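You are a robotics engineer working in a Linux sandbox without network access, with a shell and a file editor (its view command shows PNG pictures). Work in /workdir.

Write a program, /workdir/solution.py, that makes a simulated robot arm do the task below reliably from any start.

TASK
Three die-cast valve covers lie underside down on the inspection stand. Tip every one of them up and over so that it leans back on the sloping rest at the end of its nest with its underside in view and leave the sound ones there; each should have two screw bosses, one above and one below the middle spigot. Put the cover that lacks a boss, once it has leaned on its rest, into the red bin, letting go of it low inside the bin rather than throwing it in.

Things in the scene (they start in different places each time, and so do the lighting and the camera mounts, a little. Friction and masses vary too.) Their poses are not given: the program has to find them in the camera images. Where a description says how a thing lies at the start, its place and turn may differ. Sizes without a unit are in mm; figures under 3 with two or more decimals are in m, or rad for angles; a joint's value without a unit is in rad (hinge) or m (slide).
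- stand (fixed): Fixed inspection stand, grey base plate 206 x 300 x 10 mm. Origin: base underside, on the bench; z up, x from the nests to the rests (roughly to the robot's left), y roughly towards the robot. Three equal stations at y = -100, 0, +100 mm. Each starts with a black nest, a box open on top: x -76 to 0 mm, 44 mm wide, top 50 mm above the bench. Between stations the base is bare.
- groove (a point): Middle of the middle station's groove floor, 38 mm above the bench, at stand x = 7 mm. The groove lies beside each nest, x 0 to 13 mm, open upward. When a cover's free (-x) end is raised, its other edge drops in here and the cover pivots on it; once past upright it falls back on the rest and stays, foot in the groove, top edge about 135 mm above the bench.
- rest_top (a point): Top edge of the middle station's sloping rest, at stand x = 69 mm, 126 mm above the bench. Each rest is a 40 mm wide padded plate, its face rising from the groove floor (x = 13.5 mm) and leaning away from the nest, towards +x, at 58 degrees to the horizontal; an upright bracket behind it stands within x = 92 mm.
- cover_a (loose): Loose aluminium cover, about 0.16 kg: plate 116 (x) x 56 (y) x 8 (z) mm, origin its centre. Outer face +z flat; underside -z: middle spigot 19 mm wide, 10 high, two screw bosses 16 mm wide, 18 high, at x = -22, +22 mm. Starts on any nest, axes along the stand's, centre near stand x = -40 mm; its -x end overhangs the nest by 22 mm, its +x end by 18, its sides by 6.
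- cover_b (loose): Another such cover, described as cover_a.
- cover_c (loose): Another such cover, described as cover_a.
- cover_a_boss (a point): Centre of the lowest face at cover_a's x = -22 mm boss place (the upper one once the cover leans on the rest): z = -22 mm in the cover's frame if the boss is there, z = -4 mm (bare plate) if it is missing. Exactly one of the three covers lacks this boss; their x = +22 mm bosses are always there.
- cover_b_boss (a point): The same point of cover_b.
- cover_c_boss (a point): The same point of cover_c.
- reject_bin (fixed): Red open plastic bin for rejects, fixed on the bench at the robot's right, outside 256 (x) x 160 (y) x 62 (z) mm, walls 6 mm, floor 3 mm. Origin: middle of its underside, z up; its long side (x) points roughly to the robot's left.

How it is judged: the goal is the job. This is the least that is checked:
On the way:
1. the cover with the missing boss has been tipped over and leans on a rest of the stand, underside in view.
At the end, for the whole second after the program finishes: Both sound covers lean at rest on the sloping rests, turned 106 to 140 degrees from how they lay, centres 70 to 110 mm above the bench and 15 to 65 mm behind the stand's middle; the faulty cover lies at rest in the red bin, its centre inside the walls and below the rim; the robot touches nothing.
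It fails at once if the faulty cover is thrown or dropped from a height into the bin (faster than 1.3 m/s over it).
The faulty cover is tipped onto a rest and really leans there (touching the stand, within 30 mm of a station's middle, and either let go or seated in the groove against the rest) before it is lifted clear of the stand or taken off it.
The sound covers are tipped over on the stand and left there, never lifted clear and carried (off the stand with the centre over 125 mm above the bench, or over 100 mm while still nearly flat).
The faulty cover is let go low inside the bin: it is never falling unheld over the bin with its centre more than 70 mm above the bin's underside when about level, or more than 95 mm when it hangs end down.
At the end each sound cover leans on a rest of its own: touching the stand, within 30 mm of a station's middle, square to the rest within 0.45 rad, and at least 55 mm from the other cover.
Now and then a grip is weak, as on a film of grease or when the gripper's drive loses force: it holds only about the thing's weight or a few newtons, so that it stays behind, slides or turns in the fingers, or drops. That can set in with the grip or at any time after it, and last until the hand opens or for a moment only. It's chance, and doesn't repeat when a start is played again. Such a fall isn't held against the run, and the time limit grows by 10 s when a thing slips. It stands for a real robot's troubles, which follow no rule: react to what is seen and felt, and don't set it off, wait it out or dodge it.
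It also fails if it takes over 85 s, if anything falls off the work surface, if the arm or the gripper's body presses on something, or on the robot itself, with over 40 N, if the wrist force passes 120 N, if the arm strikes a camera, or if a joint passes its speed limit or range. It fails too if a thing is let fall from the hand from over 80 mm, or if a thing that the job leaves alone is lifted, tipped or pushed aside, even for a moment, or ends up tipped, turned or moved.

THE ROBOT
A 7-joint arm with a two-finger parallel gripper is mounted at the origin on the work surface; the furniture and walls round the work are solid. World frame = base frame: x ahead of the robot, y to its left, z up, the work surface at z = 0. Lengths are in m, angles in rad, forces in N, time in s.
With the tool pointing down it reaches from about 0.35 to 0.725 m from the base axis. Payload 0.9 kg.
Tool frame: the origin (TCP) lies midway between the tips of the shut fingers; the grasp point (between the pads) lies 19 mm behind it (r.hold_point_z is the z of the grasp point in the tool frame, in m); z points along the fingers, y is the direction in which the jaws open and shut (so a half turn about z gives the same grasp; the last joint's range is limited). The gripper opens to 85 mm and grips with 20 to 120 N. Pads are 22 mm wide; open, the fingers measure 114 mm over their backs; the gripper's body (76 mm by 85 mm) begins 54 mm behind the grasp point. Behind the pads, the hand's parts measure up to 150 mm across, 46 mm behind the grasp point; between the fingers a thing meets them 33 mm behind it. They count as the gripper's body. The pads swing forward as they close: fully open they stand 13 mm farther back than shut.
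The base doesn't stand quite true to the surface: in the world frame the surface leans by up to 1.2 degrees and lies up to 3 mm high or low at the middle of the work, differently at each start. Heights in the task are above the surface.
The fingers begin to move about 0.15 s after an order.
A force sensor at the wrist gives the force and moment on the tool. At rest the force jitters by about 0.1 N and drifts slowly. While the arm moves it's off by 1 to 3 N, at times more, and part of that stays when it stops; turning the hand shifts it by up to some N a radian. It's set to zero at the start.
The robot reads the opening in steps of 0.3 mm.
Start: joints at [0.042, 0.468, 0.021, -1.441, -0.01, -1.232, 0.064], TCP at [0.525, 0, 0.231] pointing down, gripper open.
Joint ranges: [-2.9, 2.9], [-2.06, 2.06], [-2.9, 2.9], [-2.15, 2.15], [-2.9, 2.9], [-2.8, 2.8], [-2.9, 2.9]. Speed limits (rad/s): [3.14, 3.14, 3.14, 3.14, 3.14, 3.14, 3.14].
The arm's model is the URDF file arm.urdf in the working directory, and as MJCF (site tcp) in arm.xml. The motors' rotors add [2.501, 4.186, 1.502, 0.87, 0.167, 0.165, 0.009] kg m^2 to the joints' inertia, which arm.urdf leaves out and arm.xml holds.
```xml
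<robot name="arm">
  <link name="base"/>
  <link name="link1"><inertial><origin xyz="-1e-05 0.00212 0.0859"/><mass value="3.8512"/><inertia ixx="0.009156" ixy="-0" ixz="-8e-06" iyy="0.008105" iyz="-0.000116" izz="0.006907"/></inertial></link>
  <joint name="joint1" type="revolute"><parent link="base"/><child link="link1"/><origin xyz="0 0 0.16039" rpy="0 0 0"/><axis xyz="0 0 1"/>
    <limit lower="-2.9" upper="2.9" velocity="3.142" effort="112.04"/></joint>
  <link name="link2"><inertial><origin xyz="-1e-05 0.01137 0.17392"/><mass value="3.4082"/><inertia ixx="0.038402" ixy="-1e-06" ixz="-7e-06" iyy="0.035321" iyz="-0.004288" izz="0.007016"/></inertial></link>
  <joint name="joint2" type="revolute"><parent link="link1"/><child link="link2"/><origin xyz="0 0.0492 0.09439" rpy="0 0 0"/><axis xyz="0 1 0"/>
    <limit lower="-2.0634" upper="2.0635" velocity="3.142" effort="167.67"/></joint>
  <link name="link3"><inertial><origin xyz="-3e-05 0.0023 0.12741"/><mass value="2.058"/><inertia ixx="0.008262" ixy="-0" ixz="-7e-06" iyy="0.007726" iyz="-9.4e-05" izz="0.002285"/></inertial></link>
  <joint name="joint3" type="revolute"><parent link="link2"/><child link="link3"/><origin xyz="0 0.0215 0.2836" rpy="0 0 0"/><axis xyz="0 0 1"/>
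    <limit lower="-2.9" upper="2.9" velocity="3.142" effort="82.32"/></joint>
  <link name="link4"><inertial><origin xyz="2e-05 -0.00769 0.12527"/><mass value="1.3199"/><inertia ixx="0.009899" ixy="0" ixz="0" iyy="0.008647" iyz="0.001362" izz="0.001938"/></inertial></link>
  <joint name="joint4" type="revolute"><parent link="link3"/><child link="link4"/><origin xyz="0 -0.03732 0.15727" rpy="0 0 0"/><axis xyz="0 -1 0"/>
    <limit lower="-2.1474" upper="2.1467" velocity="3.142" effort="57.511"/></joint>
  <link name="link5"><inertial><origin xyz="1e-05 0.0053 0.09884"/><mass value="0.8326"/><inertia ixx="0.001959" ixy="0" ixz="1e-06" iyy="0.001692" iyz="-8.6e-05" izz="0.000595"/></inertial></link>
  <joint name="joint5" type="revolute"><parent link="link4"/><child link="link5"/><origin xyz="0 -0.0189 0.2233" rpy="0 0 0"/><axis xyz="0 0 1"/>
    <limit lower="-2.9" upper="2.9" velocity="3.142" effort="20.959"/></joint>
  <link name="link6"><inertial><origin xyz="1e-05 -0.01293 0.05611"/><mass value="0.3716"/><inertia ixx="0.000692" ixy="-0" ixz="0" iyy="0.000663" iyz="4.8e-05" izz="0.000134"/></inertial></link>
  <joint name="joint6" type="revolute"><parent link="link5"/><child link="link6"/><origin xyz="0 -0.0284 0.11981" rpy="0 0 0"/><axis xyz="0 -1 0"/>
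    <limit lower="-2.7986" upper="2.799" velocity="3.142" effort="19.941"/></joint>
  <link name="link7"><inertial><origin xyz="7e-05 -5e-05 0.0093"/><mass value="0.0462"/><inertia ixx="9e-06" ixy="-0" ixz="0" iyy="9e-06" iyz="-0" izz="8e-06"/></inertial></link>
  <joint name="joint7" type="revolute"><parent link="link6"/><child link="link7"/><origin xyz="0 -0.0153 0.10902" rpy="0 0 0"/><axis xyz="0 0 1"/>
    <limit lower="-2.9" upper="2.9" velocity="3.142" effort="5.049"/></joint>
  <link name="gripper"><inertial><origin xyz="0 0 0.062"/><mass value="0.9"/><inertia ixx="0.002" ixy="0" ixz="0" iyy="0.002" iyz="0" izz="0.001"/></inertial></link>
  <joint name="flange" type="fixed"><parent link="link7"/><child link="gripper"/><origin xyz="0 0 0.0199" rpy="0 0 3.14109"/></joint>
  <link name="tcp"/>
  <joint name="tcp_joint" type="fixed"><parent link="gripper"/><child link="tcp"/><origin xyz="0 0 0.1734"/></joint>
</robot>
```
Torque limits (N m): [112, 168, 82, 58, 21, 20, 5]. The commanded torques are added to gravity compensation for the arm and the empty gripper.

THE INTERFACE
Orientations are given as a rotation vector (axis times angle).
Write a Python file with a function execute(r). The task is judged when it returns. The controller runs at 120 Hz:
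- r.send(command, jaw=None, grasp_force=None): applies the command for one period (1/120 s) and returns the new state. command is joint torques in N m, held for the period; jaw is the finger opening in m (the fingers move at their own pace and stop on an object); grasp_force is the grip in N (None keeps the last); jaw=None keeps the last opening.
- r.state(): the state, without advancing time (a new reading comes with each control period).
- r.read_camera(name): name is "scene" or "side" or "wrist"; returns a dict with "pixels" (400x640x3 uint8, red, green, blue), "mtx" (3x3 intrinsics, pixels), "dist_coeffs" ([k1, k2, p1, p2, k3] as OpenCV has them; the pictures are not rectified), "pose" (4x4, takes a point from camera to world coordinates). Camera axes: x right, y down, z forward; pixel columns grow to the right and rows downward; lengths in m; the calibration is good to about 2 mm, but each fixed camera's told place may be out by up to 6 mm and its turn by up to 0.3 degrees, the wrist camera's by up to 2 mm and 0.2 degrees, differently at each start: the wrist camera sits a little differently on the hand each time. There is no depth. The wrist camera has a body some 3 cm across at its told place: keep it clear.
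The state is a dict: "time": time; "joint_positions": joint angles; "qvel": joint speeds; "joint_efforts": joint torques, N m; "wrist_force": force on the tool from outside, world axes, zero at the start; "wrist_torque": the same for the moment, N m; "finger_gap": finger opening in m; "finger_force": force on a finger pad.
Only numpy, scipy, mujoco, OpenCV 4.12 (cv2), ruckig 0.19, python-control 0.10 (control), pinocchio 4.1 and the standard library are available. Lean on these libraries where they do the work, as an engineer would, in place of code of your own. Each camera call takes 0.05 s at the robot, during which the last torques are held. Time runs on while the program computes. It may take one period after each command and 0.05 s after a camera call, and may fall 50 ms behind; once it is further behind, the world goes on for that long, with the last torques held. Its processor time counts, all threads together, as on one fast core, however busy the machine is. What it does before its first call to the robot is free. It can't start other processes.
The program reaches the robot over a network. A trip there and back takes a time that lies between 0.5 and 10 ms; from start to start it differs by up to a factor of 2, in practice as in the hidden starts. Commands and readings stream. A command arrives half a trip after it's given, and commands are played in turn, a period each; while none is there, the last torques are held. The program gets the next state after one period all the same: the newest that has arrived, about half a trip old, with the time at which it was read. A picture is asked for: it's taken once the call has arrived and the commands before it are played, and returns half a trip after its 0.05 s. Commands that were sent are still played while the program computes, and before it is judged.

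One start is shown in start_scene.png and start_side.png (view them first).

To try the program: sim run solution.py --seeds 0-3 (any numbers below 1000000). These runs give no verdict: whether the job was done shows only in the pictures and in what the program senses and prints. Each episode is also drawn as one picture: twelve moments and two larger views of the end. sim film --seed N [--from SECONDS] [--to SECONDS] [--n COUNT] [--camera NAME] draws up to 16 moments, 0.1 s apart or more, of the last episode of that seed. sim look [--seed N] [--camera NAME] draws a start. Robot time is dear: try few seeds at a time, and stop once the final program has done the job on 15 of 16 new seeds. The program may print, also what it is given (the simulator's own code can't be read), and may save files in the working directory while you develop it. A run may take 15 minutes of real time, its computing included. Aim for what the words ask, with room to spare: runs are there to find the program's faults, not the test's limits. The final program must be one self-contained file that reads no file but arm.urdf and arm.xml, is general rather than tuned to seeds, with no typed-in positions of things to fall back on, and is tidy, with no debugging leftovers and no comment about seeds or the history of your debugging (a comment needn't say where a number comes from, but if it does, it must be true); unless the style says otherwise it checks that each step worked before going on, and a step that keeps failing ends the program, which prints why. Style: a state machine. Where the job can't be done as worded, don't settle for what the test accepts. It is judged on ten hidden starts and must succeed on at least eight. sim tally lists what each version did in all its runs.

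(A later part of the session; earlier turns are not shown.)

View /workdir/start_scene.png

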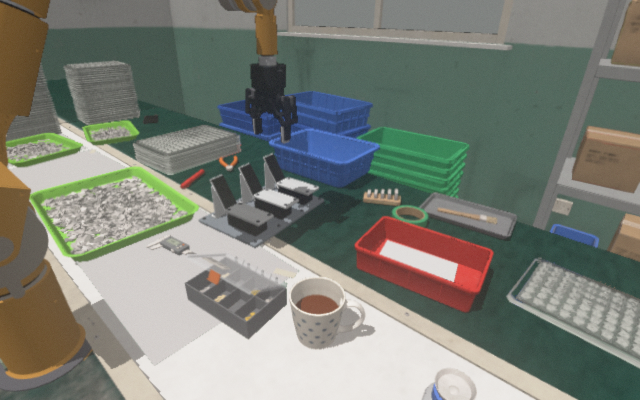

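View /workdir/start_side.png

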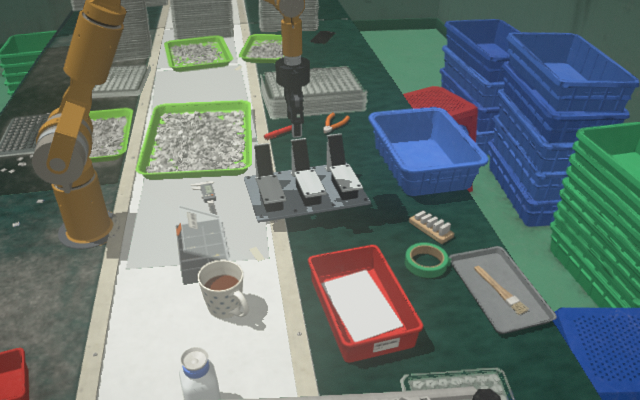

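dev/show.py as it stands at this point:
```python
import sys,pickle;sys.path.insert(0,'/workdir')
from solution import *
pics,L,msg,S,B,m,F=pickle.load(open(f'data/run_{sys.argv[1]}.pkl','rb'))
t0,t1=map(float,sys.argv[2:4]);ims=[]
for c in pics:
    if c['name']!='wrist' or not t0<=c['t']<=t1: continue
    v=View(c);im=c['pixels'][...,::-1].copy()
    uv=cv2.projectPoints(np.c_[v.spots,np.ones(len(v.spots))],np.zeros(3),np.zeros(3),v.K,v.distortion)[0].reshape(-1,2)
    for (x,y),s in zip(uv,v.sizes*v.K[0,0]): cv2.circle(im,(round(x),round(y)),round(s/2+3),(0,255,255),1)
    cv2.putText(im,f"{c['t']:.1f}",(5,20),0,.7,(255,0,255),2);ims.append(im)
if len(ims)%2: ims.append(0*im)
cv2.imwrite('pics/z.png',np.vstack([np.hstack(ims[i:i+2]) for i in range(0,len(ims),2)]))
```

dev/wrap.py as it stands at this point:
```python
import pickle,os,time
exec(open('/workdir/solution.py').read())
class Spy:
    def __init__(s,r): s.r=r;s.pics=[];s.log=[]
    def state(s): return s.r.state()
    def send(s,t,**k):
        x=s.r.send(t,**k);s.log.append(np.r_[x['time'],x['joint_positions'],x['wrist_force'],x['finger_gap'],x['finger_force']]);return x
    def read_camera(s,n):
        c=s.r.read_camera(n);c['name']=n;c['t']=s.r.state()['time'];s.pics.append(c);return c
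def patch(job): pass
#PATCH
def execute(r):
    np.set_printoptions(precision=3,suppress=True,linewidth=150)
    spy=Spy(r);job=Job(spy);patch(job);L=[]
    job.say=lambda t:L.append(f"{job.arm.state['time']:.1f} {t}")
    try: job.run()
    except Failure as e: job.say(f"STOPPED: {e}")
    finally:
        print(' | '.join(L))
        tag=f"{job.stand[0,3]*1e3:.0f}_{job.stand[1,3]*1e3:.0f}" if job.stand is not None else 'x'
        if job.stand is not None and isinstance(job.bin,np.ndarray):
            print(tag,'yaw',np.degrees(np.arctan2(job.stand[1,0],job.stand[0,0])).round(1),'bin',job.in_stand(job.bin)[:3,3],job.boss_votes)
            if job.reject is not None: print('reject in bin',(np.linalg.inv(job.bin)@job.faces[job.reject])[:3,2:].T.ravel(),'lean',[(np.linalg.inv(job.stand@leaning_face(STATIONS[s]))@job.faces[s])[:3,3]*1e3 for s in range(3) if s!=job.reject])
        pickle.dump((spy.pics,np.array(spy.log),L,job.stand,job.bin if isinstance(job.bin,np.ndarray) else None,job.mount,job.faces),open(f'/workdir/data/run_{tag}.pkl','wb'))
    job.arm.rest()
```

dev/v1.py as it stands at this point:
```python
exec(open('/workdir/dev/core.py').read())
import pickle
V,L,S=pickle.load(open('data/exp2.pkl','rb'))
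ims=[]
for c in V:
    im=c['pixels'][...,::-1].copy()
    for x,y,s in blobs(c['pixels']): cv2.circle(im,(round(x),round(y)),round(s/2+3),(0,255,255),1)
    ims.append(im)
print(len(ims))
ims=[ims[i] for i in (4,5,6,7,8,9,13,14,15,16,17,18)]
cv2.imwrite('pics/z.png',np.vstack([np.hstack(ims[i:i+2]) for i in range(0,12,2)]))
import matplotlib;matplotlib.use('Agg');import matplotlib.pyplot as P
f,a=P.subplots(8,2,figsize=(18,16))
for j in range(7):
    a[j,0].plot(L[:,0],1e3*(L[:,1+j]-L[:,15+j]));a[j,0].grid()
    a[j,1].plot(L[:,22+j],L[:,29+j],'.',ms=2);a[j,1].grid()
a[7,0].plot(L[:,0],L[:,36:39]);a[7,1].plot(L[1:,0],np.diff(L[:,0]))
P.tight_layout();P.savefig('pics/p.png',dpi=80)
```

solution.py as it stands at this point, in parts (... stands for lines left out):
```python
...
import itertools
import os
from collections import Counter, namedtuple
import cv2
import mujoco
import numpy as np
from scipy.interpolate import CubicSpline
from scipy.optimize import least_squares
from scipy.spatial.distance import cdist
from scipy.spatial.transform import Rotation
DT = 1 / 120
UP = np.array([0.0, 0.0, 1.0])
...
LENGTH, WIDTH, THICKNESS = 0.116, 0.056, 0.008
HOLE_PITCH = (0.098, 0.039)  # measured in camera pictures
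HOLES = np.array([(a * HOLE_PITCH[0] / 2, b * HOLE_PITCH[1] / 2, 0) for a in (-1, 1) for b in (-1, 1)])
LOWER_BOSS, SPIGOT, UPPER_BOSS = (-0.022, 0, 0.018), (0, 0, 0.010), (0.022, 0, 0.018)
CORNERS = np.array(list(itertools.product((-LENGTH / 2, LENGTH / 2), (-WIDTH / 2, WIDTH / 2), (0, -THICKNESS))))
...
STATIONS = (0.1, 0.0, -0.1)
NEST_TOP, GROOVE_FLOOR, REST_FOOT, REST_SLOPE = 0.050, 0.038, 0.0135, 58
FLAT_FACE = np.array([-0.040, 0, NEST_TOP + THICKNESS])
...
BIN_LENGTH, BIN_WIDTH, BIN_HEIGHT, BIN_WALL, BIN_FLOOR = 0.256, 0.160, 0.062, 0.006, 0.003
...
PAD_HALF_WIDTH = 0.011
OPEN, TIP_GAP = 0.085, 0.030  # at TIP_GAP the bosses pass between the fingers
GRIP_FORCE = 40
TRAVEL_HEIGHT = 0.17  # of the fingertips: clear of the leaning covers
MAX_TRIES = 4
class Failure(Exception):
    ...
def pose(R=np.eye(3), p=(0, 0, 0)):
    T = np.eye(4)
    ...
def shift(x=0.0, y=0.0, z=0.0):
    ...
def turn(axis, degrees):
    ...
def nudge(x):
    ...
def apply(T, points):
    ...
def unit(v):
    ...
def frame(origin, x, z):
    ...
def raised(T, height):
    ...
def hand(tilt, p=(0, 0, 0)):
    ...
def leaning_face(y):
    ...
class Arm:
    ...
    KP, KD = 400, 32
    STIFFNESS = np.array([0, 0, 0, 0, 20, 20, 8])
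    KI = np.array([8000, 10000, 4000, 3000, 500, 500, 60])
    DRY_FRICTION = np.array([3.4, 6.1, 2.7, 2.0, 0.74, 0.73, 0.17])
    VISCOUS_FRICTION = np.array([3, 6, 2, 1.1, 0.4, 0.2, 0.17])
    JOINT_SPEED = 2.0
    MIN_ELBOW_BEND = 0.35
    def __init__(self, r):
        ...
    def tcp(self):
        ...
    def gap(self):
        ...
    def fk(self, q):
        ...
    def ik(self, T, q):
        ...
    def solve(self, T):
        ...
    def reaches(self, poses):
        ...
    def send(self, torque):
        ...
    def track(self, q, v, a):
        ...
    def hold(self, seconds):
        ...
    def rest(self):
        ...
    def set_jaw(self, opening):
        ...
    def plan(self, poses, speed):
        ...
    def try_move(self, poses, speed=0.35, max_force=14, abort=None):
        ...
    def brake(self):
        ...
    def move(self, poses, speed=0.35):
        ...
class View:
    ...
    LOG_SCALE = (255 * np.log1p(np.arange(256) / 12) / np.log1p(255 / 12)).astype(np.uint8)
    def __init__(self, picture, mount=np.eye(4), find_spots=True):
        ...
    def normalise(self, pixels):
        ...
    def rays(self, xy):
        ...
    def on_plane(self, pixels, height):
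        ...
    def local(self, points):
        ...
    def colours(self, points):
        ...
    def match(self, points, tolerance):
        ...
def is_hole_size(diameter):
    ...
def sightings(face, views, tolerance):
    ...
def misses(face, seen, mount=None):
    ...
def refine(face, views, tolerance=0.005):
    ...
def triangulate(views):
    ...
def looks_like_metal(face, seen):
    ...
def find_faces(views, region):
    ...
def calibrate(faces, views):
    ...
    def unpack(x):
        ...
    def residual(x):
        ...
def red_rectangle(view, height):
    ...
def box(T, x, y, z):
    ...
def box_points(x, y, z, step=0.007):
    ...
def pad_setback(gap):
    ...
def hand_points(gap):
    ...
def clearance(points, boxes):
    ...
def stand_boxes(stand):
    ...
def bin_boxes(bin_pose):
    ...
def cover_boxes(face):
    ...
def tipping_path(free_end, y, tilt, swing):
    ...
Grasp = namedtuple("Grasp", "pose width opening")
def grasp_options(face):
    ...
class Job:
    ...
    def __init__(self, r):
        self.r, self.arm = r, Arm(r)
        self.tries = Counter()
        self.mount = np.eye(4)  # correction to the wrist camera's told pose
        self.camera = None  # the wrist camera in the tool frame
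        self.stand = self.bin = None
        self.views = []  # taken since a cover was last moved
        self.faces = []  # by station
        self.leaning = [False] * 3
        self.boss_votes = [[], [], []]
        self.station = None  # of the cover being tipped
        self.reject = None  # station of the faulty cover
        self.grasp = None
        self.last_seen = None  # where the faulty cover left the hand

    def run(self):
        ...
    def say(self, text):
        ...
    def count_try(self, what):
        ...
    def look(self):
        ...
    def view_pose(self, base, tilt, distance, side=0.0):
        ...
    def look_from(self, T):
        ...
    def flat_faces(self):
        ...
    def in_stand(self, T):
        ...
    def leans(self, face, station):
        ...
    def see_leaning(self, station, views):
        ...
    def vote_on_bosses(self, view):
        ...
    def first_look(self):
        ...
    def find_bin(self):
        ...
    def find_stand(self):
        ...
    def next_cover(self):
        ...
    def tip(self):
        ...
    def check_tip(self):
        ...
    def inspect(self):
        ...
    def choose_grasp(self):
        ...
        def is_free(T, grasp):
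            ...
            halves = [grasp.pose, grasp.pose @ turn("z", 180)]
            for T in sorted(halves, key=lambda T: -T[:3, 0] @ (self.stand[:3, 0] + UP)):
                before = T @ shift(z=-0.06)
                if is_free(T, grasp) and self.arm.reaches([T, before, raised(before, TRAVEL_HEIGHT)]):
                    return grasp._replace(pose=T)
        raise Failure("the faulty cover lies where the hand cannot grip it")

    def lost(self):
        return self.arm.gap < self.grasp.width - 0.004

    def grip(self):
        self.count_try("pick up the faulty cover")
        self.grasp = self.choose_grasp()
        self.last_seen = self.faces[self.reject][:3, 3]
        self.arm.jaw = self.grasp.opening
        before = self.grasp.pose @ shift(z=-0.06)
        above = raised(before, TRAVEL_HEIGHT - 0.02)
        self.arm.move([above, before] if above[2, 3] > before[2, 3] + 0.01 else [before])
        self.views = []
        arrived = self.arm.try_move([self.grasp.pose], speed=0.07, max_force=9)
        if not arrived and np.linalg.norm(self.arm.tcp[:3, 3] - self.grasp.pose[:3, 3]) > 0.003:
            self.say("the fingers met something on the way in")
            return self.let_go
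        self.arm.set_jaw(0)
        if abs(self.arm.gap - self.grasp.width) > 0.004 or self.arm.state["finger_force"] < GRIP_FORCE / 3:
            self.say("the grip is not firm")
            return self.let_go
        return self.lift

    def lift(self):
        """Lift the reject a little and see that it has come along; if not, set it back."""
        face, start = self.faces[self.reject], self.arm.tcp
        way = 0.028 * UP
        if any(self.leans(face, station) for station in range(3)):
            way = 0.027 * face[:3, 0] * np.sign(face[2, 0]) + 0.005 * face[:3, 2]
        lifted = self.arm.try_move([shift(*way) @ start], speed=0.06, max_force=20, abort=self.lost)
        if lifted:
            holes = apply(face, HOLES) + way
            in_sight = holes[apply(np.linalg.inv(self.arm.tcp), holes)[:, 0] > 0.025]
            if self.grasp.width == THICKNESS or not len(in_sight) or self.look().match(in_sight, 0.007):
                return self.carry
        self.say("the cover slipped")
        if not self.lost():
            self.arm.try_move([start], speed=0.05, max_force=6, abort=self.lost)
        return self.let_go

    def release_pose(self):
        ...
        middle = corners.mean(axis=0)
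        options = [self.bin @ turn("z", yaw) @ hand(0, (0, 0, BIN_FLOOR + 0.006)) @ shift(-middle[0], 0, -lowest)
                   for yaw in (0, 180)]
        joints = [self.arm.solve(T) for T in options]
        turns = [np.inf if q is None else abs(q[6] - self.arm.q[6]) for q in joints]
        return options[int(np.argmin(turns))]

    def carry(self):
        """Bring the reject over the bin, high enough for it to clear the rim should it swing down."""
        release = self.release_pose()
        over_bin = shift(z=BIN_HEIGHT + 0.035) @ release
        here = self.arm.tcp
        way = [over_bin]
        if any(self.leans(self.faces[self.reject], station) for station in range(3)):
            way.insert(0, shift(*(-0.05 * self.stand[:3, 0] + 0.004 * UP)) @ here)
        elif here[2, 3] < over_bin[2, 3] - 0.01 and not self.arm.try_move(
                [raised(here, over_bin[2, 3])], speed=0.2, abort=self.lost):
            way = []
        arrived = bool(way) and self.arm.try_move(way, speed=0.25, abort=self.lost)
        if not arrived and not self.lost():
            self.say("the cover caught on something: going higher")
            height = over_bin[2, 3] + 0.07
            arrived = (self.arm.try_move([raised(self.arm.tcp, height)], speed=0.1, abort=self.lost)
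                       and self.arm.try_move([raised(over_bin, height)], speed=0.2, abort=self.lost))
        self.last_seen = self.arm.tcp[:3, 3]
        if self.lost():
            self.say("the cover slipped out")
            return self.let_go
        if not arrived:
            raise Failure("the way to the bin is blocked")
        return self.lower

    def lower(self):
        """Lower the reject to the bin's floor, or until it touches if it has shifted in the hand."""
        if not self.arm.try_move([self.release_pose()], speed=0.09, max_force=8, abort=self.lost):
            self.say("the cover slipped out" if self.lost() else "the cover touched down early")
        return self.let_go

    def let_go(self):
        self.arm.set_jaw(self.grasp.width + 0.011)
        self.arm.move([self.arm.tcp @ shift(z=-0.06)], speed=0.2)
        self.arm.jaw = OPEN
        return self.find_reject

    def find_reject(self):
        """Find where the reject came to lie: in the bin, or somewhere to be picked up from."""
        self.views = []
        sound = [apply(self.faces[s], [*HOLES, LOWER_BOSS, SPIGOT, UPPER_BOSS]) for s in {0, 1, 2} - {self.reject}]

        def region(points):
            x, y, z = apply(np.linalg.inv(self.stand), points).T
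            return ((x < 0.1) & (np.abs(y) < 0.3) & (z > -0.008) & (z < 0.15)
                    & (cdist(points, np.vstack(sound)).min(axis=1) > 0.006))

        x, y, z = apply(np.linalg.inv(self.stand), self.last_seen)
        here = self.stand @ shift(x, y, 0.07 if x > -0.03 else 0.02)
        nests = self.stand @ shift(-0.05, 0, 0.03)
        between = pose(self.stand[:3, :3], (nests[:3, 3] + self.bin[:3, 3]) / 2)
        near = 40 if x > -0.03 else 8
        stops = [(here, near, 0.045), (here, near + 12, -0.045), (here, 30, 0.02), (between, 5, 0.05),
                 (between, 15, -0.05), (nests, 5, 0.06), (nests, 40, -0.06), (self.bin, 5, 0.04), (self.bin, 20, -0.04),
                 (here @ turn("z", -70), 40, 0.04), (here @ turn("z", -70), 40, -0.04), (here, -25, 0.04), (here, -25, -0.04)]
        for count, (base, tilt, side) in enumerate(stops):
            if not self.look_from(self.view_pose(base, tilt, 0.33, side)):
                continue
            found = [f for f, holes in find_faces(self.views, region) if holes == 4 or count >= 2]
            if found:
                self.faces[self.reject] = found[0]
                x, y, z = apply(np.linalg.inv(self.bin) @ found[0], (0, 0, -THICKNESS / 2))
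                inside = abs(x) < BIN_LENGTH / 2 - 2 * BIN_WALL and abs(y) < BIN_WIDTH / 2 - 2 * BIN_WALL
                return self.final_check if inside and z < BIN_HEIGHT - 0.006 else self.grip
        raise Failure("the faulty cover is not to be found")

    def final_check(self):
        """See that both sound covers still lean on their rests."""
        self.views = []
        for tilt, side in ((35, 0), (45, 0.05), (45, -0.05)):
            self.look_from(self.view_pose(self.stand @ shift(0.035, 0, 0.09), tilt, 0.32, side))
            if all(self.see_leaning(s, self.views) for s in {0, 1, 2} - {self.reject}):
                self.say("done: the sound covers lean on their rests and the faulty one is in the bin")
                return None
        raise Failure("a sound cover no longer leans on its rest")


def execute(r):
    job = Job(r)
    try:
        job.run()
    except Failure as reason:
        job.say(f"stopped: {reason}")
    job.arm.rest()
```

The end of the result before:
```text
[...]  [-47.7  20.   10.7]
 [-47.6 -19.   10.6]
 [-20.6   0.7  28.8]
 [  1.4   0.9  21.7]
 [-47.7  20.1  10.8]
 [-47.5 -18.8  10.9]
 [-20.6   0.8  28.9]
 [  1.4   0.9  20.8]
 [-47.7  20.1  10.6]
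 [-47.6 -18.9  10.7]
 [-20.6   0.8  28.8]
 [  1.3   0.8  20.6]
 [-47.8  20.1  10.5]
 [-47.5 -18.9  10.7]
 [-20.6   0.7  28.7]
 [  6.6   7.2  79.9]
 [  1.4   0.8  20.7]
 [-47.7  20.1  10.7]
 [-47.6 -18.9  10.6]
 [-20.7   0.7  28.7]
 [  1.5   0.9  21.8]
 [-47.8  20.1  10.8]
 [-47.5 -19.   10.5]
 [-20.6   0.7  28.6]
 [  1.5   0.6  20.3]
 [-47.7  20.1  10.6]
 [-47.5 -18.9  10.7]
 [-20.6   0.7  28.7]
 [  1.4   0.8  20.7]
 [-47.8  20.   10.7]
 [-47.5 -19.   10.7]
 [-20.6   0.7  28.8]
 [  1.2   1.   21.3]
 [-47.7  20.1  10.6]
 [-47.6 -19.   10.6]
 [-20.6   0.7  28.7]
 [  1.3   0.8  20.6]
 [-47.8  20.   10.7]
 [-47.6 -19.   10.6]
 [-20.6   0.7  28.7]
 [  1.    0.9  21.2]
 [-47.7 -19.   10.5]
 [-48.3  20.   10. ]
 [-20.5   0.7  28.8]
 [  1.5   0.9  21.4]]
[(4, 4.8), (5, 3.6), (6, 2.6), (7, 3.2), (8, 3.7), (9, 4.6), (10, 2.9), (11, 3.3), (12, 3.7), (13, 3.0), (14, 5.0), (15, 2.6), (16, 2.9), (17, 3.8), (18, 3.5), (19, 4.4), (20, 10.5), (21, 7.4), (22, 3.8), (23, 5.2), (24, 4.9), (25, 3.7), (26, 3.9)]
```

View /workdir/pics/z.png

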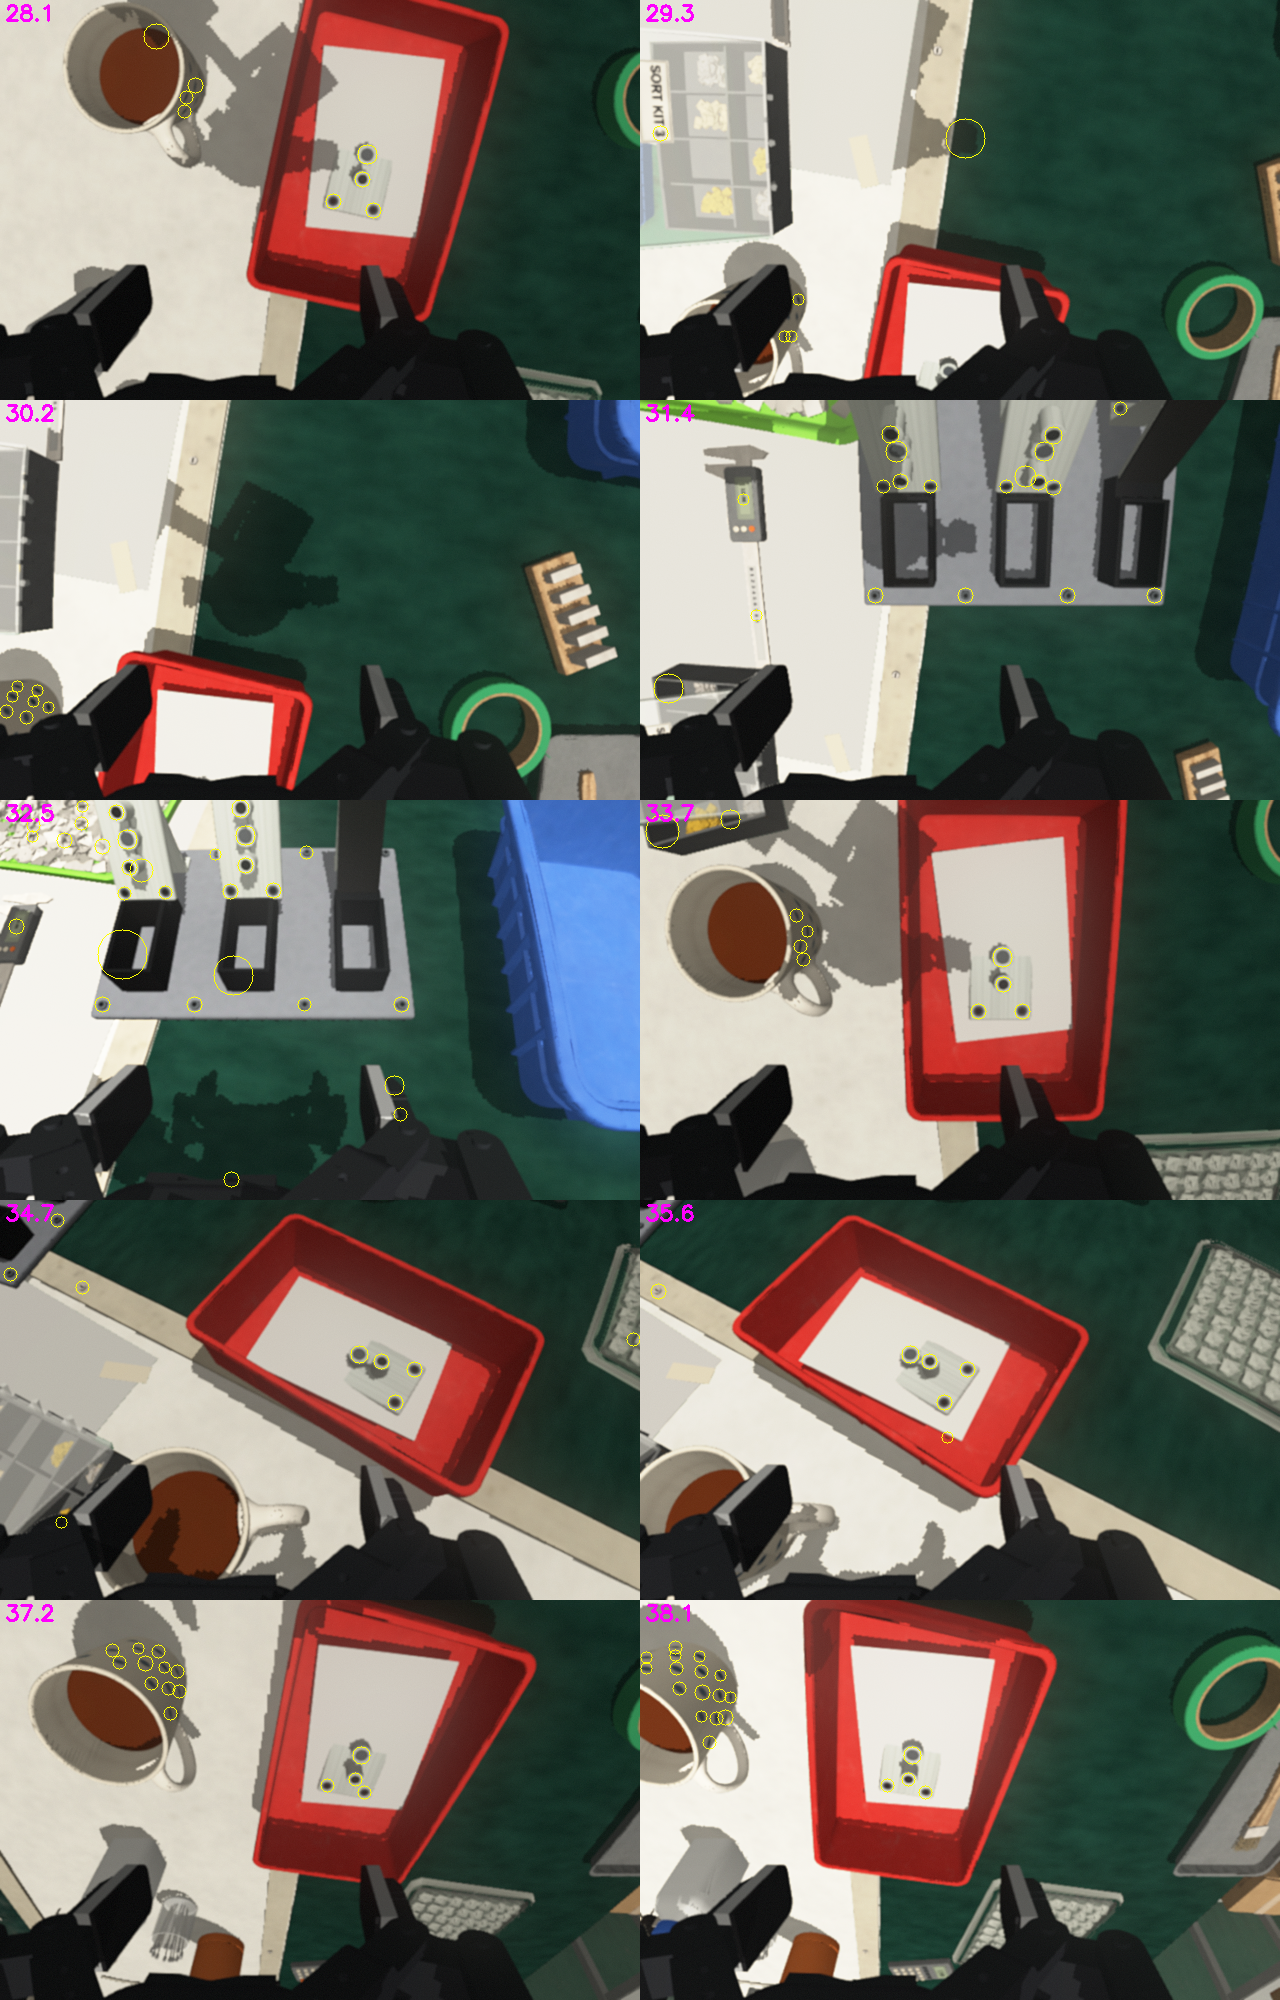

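```bash
cd /workdir; python3 - <<'E'
s=open('solution.py').read()
a=s.index("    def lost(self):"); b=s.index("    def grip(self):")
s=s[:a]+'''    def giving_way(self):
        """Whether the fingers have closed beyond where they held the cover."""
        return self.arm.gap < self.held_gap - 0.003

    def still_holding(self):
        """Let the fingers finish closing, and tell whether anything is left between them."""
        if self.giving_way():
            self.last_seen = self.arm.tcp[:3, 3]
            self.arm.set_jaw(0)
            self.held_gap = self.arm.gap
        return self.held_gap > THICKNESS / 2

    def on_a_rest(self):
        return any(self.leans(self.faces[self.reject], station) for station in range(3))

'''+s[b:]
s=s.replace('''        self.arm.set_jaw(0)
        if abs(self.arm.gap''','''        self.arm.set_jaw(0)
        self.held_gap = self.arm.gap
        if abs(self.arm.gap''')
s=s.replace("        self.grasp = None\n","        self.grasp = self.held_gap = None\n")
s=s.replace("        if any(self.leans(face, station) for station in range(3)):\n            way = 0.027","        if self.on_a_rest():\n            way = 0.027")
s=s.replace('''        if not self.lost():
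            self.arm.try_move([start], speed=0.05, max_force=6, abort=self.lost)''','''        if self.still_holding():
            self.arm.try_move([start], speed=0.05, max_force=7, abort=self.giving_way)''')
s=s.replace("max_force=20, abort=self.lost","max_force=20, abort=self.giving_way")
a=s.index("    def carry(self):"); b=s.index("    def final_check(self):")
s=s[:a]+'''    def carry(self):
        """Bring the reject over the bin, high enough for it to clear the rim should it swing down."""
        over_bin = shift(z=BIN_HEIGHT + 0.035) @ self.release_pose()
        for attempt in range(MAX_TRIES):
            here = self.arm.tcp
            if attempt == 0 and self.on_a_rest():
                legs = [[shift(*(0.004 * UP - 0.05 * self.stand[:3, 0])) @ here, over_bin]]
            else:
                legs = [[raised(here, over_bin[2, 3])], [over_bin]]
            if all(self.arm.try_move(leg, speed=0.25, abort=self.giving_way) for leg in legs):
                return self.lower
            if not self.still_holding():
                self.say("the cover slipped out")
                return self.let_go
            self.say("the cover has shifted or caught on something: going higher")
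            over_bin = shift(z=0.04) @ over_bin
        raise Failure("the way to the bin is blocked")

    def lower(self):
        """Lower the reject to the bin's floor, or until it rests on it if it has shifted in the hand."""
        release, stopped_at = self.release_pose(), np.inf
        self.last_seen = release[:3, 3]
        while not self.arm.try_move([release], speed=0.09, max_force=8, abort=self.giving_way):
            if not self.still_holding():
                self.say("the cover slipped out")
                break
            if stopped_at - self.arm.tcp[2, 3] < 0.004:
                self.say("the cover has touched down early")
                break
            stopped_at = self.arm.tcp[2, 3]
        return self.let_go

    def let_go(self):
        self.arm.set_jaw(self.grasp.width + 0.011)
        self.arm.move([self.arm.tcp @ shift(z=-0.06)], speed=0.2)
        self.arm.jaw = OPEN
        return self.find_reject

    def search_poses(self):
        """Hand poses that show first where the reject was last seen, then all the way to the bin."""
        x, y, _ = apply(np.linalg.inv(self.stand), self.last_seen)
        here = self.stand @ shift(x, y, 0.07 if x > -0.03 else 0.02)
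        nests = self.stand @ shift(-0.05, 0, 0.03)
        between = pose(self.stand[:3, :3], (nests[:3, 3] + self.bin[:3, 3]) / 2)
        tilt = 38 if x > -0.03 else 5
        stops = [(here, tilt, 0.04), (here, tilt + 5, -0.04), (here, 22, 0), (self.bin, 5, 0.04), (self.bin, 5, -0.04),
                 (between, 5, 0.05), (between, 12, -0.05), (nests, 5, 0.06), (nests, 35, -0.06)]
        stops += [(base @ turn("z", yaw), tilt, side) for base in (here, between)
                  for yaw, tilt in ((-80, 30), (-80, -25), (0, 40)) for side in (0.04, -0.04)]
        for base, tilt, side in stops:
            options = (self.view_pose(base @ turn("z", yaw), tilt, 0.33, side) for yaw in (0, -30, -60))
            yield from itertools.islice((T for T in options if self.arm.reaches([T])), 1)

    def shows_in_bin(self):
        """Whether two neighbouring holes or bores lie low in the bin, whose liner may hide the others."""
        points = apply(np.linalg.inv(self.bin), triangulate(self.views))
        points = points[np.all(np.abs(points - (0, 0, 0.02)) < (BIN_LENGTH / 2, BIN_WIDTH / 2, 0.017), axis=1)]
        apart = cdist(points, points)
        return any((np.abs(apart - pitch) < 0.0015).any()
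                   for pitch in (HOLE_PITCH[1], np.linalg.norm(np.subtract(SPIGOT, LOWER_BOSS))))

    def find_reject(self):
        """Find where the reject came to lie: in the bin, or somewhere to be picked up from."""
        self.views = []
        sound = np.vstack([apply(self.faces[s], [*HOLES, LOWER_BOSS, SPIGOT, UPPER_BOSS])
                           for s in {0, 1, 2} - {self.reject}])

        def region(points):
            x, y, z = apply(np.linalg.inv(self.stand), points).T
            return (x < 0.1) & (np.abs(y) < 0.3) & (z > -0.008) & (z < 0.15) & (cdist(points, sound).min(axis=1) > 0.006)

        for T in self.search_poses():
            self.look_from(T)
            if self.shows_in_bin():
                return self.final_check
            found = [f for f, holes in find_faces(self.views[-6:], region) if holes == 4 or len(self.views) > 2]
            if found:
                self.faces[self.reject] = found[0]
                x, y, z = apply(np.linalg.inv(self.bin) @ found[0], (0, 0, -THICKNESS / 2))
                inside = abs(x) < BIN_LENGTH / 2 - 2 * BIN_WALL and abs(y) < BIN_WIDTH / 2 - 2 * BIN_WALL
                return self.final_check if inside and z < BIN_HEIGHT - 0.006 else self.grip
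        raise Failure("the faulty cover is not to be found")

'''+s[b:]
open('solution.py','w').write(s)
s=open('dev/wrap.py').read()
s=s.replace("print('reject in bin',(np.linalg.inv(job.bin)@job.faces[job.reject])[:3,2:].T.ravel()","print('reject',job.in_stand(job.faces[job.reject])[:3,[0,2,3]].T.ravel()")
s=s.replace("print(' | '.join(L))","print(' | '.join(l for l in L if l.split()[1] not in ('next_cover','check_tip','first_look','find_bin')))")
open('dev/wrap.py','w').write(s)
E
grep -n "self.lost" solution.py; sim run dev/wrap.py --seeds 4-9
```

```text
seed 4: ran (30.56 s, 0.17 s of it while the program computed)
  peaks (forces smoothed over 0.04 s; joint_speed as a share of its limit): {'wrist_N': 6.57, 'joint_speed': 0.57}
  printed:
    2.3 find_stand | 4.5 tip | 8.9 tip | 13.2 tip | 17.6 inspect | 18.5 cover 3 lacks a boss | 18.5 grip | 20.8 lift | 21.5 carry | 23.2 lower | 24.4 let_go | 25.4 find_reject | 27.9 final_check | 29.1 done: the sound covers lean on their rests and the faulty one is in the bin
    578_97 yaw 81.6 bin [-0.336 -0.038  0.   ] [[True, True, True, True], [True, True, True], [False, False]]
    reject [ 0.543  0.001  0.84  -0.84  -0.005  0.543  0.036 -0.099  0.091] lean [array([-1.62 ,  0.52 ,  1.087]), array([-1.109, -0.62 ,  0.934])]
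seed 5: ran (32.02 s, 0.19 s of it while the program computed)
  peaks (forces smoothed over 0.04 s; joint_speed as a share of its limit): {'wrist_N': 9.03, 'joint_speed': 0.51}
  printed:
    2.5 find_stand | 4.7 tip | 9.2 tip | 13.5 tip | 17.8 inspect | 18.8 cover 1 lacks a boss | 18.8 grip | 21.0 lift | 21.7 carry | 24.0 lower | 25.2 let_go | 26.2 find_reject | 28.7 final_check | 30.6 done: the sound covers lean on their rests and the faulty one is in the bin
    571_134 yaw 86.1 bin [-0.454 -0.072 -0.   ] [[False, False, False, False], [True, True, True], [True, True]]
    reject [ 0.548 -0.003  0.837 -0.837  0.003  0.548  0.038  0.099  0.091] lean [array([-1.072,  0.415,  0.403]), array([-1.694,  1.02 ,  0.761])]
seed 6: ran (30.97 s, 0.12 s of it while the program computed)
  peaks (forces smoothed over 0.04 s; joint_speed as a share of its limit): {'wrist_N': 6.24, 'joint_speed': 0.56}
  printed:
    2.4 find_stand | 4.6 tip | 9.1 tip | 13.4 tip | 17.7 inspect | 18.6 cover 3 lacks a boss | 18.6 grip | 20.9 lift | 21.5 carry | 23.6 lower | 24.7 let_go | 25.8 find_reject | 28.3 final_check | 29.5 done: the sound covers lean on their rests and the faulty one is in the bin
    562_75 yaw 86.7 bin [-0.394  0.016  0.   ] [[True, True, True], [True, True, True], [False, False]]
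    reject [ 0.553  0.01   0.833 -0.833 -0.014  0.553  0.037 -0.098  0.091] lean [array([-4.373,  0.213,  3.999]), array([-1.691, -1.078,  1.25 ])]
seed 7: ran (30.85 s, 0.09 s of it while the program computed)
  peaks (forces smoothed over 0.04 s; joint_speed as a share of its limit): {'wrist_N': 7.9, 'joint_speed': 0.54}
  printed:
    2.3 find_stand | 4.5 tip | 8.9 tip | 13.2 tip | 17.6 inspect | 18.5 cover 2 lacks a boss | 18.5 grip | 20.7 lift | 21.3 carry | 23.3 lower | 24.5 let_go | 25.5 find_reject | 28.0 final_check | 29.4 done: the sound covers lean on their rests and the faulty one is in the bin
    565_147 yaw 84.6 bin [-0.395 -0.054 -0.   ] [[True, True, True, True], [False, False, False], [True, True]]
    reject [ 0.537  0.001  0.844 -0.844 -0.001  0.537  0.037 -0.     0.091] lean [array([-0.571,  1.801,  0.875]), array([-0.533, -0.342,  0.273])]
seed 8: ran (32.73 s, 0.14 s of it while the program computed)
  peaks (forces smoothed over 0.04 s; joint_speed as a share of its limit): {'wrist_N': 6.07, 'joint_speed': 0.57}
  printed:
    2.3 find_stand | 4.7 tip | 9.1 tip | 13.4 tip | 17.7 inspect | 20.4 cover 3 lacks a boss | 20.4 grip | 22.7 lift | 23.4 carry | 25.3 lower | 26.4 let_go | 27.5 find_reject | 30.0 final_check | 31.3 done: the sound covers lean on their rests and the faulty one is in the bin
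    554_158 yaw 95.0 bin [-0.373 -0.011  0.   ] [[True, True, True, True], [True, True, True, True, True], [False, False]]
    reject [ 0.577  0.005  0.816 -0.816 -0.007  0.577  0.035 -0.1    0.09 ] lean [array([-3.654,  0.208,  3.435]), array([-3.28 ,  0.555,  2.251])]
seed 9: ran (31.69 s, 0.2 s of it while the program computed)
  peaks (forces smoothed over 0.04 s; joint_speed as a share of its limit): {'wrist_N': 7.27, 'joint_speed': 0.6}
  printed:
    2.5 find_stand | 4.9 tip | 9.3 tip | 13.7 tip | 18.1 inspect | 19.0 cover 2 lacks a boss | 19.0 grip | 21.3 lift | 22.0 carry | 24.0 lower | 25.1 let_go | 26.2 find_reject | 28.6 final_check | 30.2 done: the sound covers lean on their rests and the faulty one is in the bin
    574_67 yaw 94.8 bin [-0.4    0.006  0.   ] [[True, True, True], [False, False, False], [True, True]]
    reject [ 0.548  0.006  0.837 -0.837 -0.005  0.548  0.037 -0.001  0.091] lean [array([-3.711,  0.561,  2.66 ]), array([-0.98 ,  1.368, -1.057])]
seed 4 drawn, picture: /workdir/pics/film_20_4.png
seed 5 drawn, picture: /workdir/pics/film_20_5.png
seed 6 drawn, picture: /workdir/pics/film_20_6.png
seed 7 drawn, picture: /workdir/pics/film_20_7.png
seed 8 drawn, picture: /workdir/pics/film_20_8.png
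seed 9 drawn, picture: /workdir/pics/film_20_9.png
6 run
```

View /workdir/pics/film_20_8.png

```bash
cd /workdir; python3 dev/show.py 554_158 8 24; cat > dev/pl.py <<'E'
import sys,pickle,numpy as np
import matplotlib;matplotlib.use('Agg');import matplotlib.pyplot as P
tags=sys.argv[1:]
f,a=P.subplots(len(tags),2,figsize=(18,2.4*len(tags)),squeeze=False)
for k,t in enumerate(tags):
    L=pickle.load(open(f'data/run_{t}.pkl','rb'))[1]
    a[k,0].plot(L[:,0],L[:,8:11],lw=.6);a[k,0].set_title(t);m=L[:,0]>19;a[k,1].plot(L[m,0],L[m,11]*1e3,L[m,0],L[m,12])
P.tight_layout();P.savefig('pics/p.png',dpi=80)
E
python3 dev/pl.py 578_97 571_134 562_75 565_147 554_158 574_67
```

View /workdir/pics/z.png

View /workdir/pics/p.png

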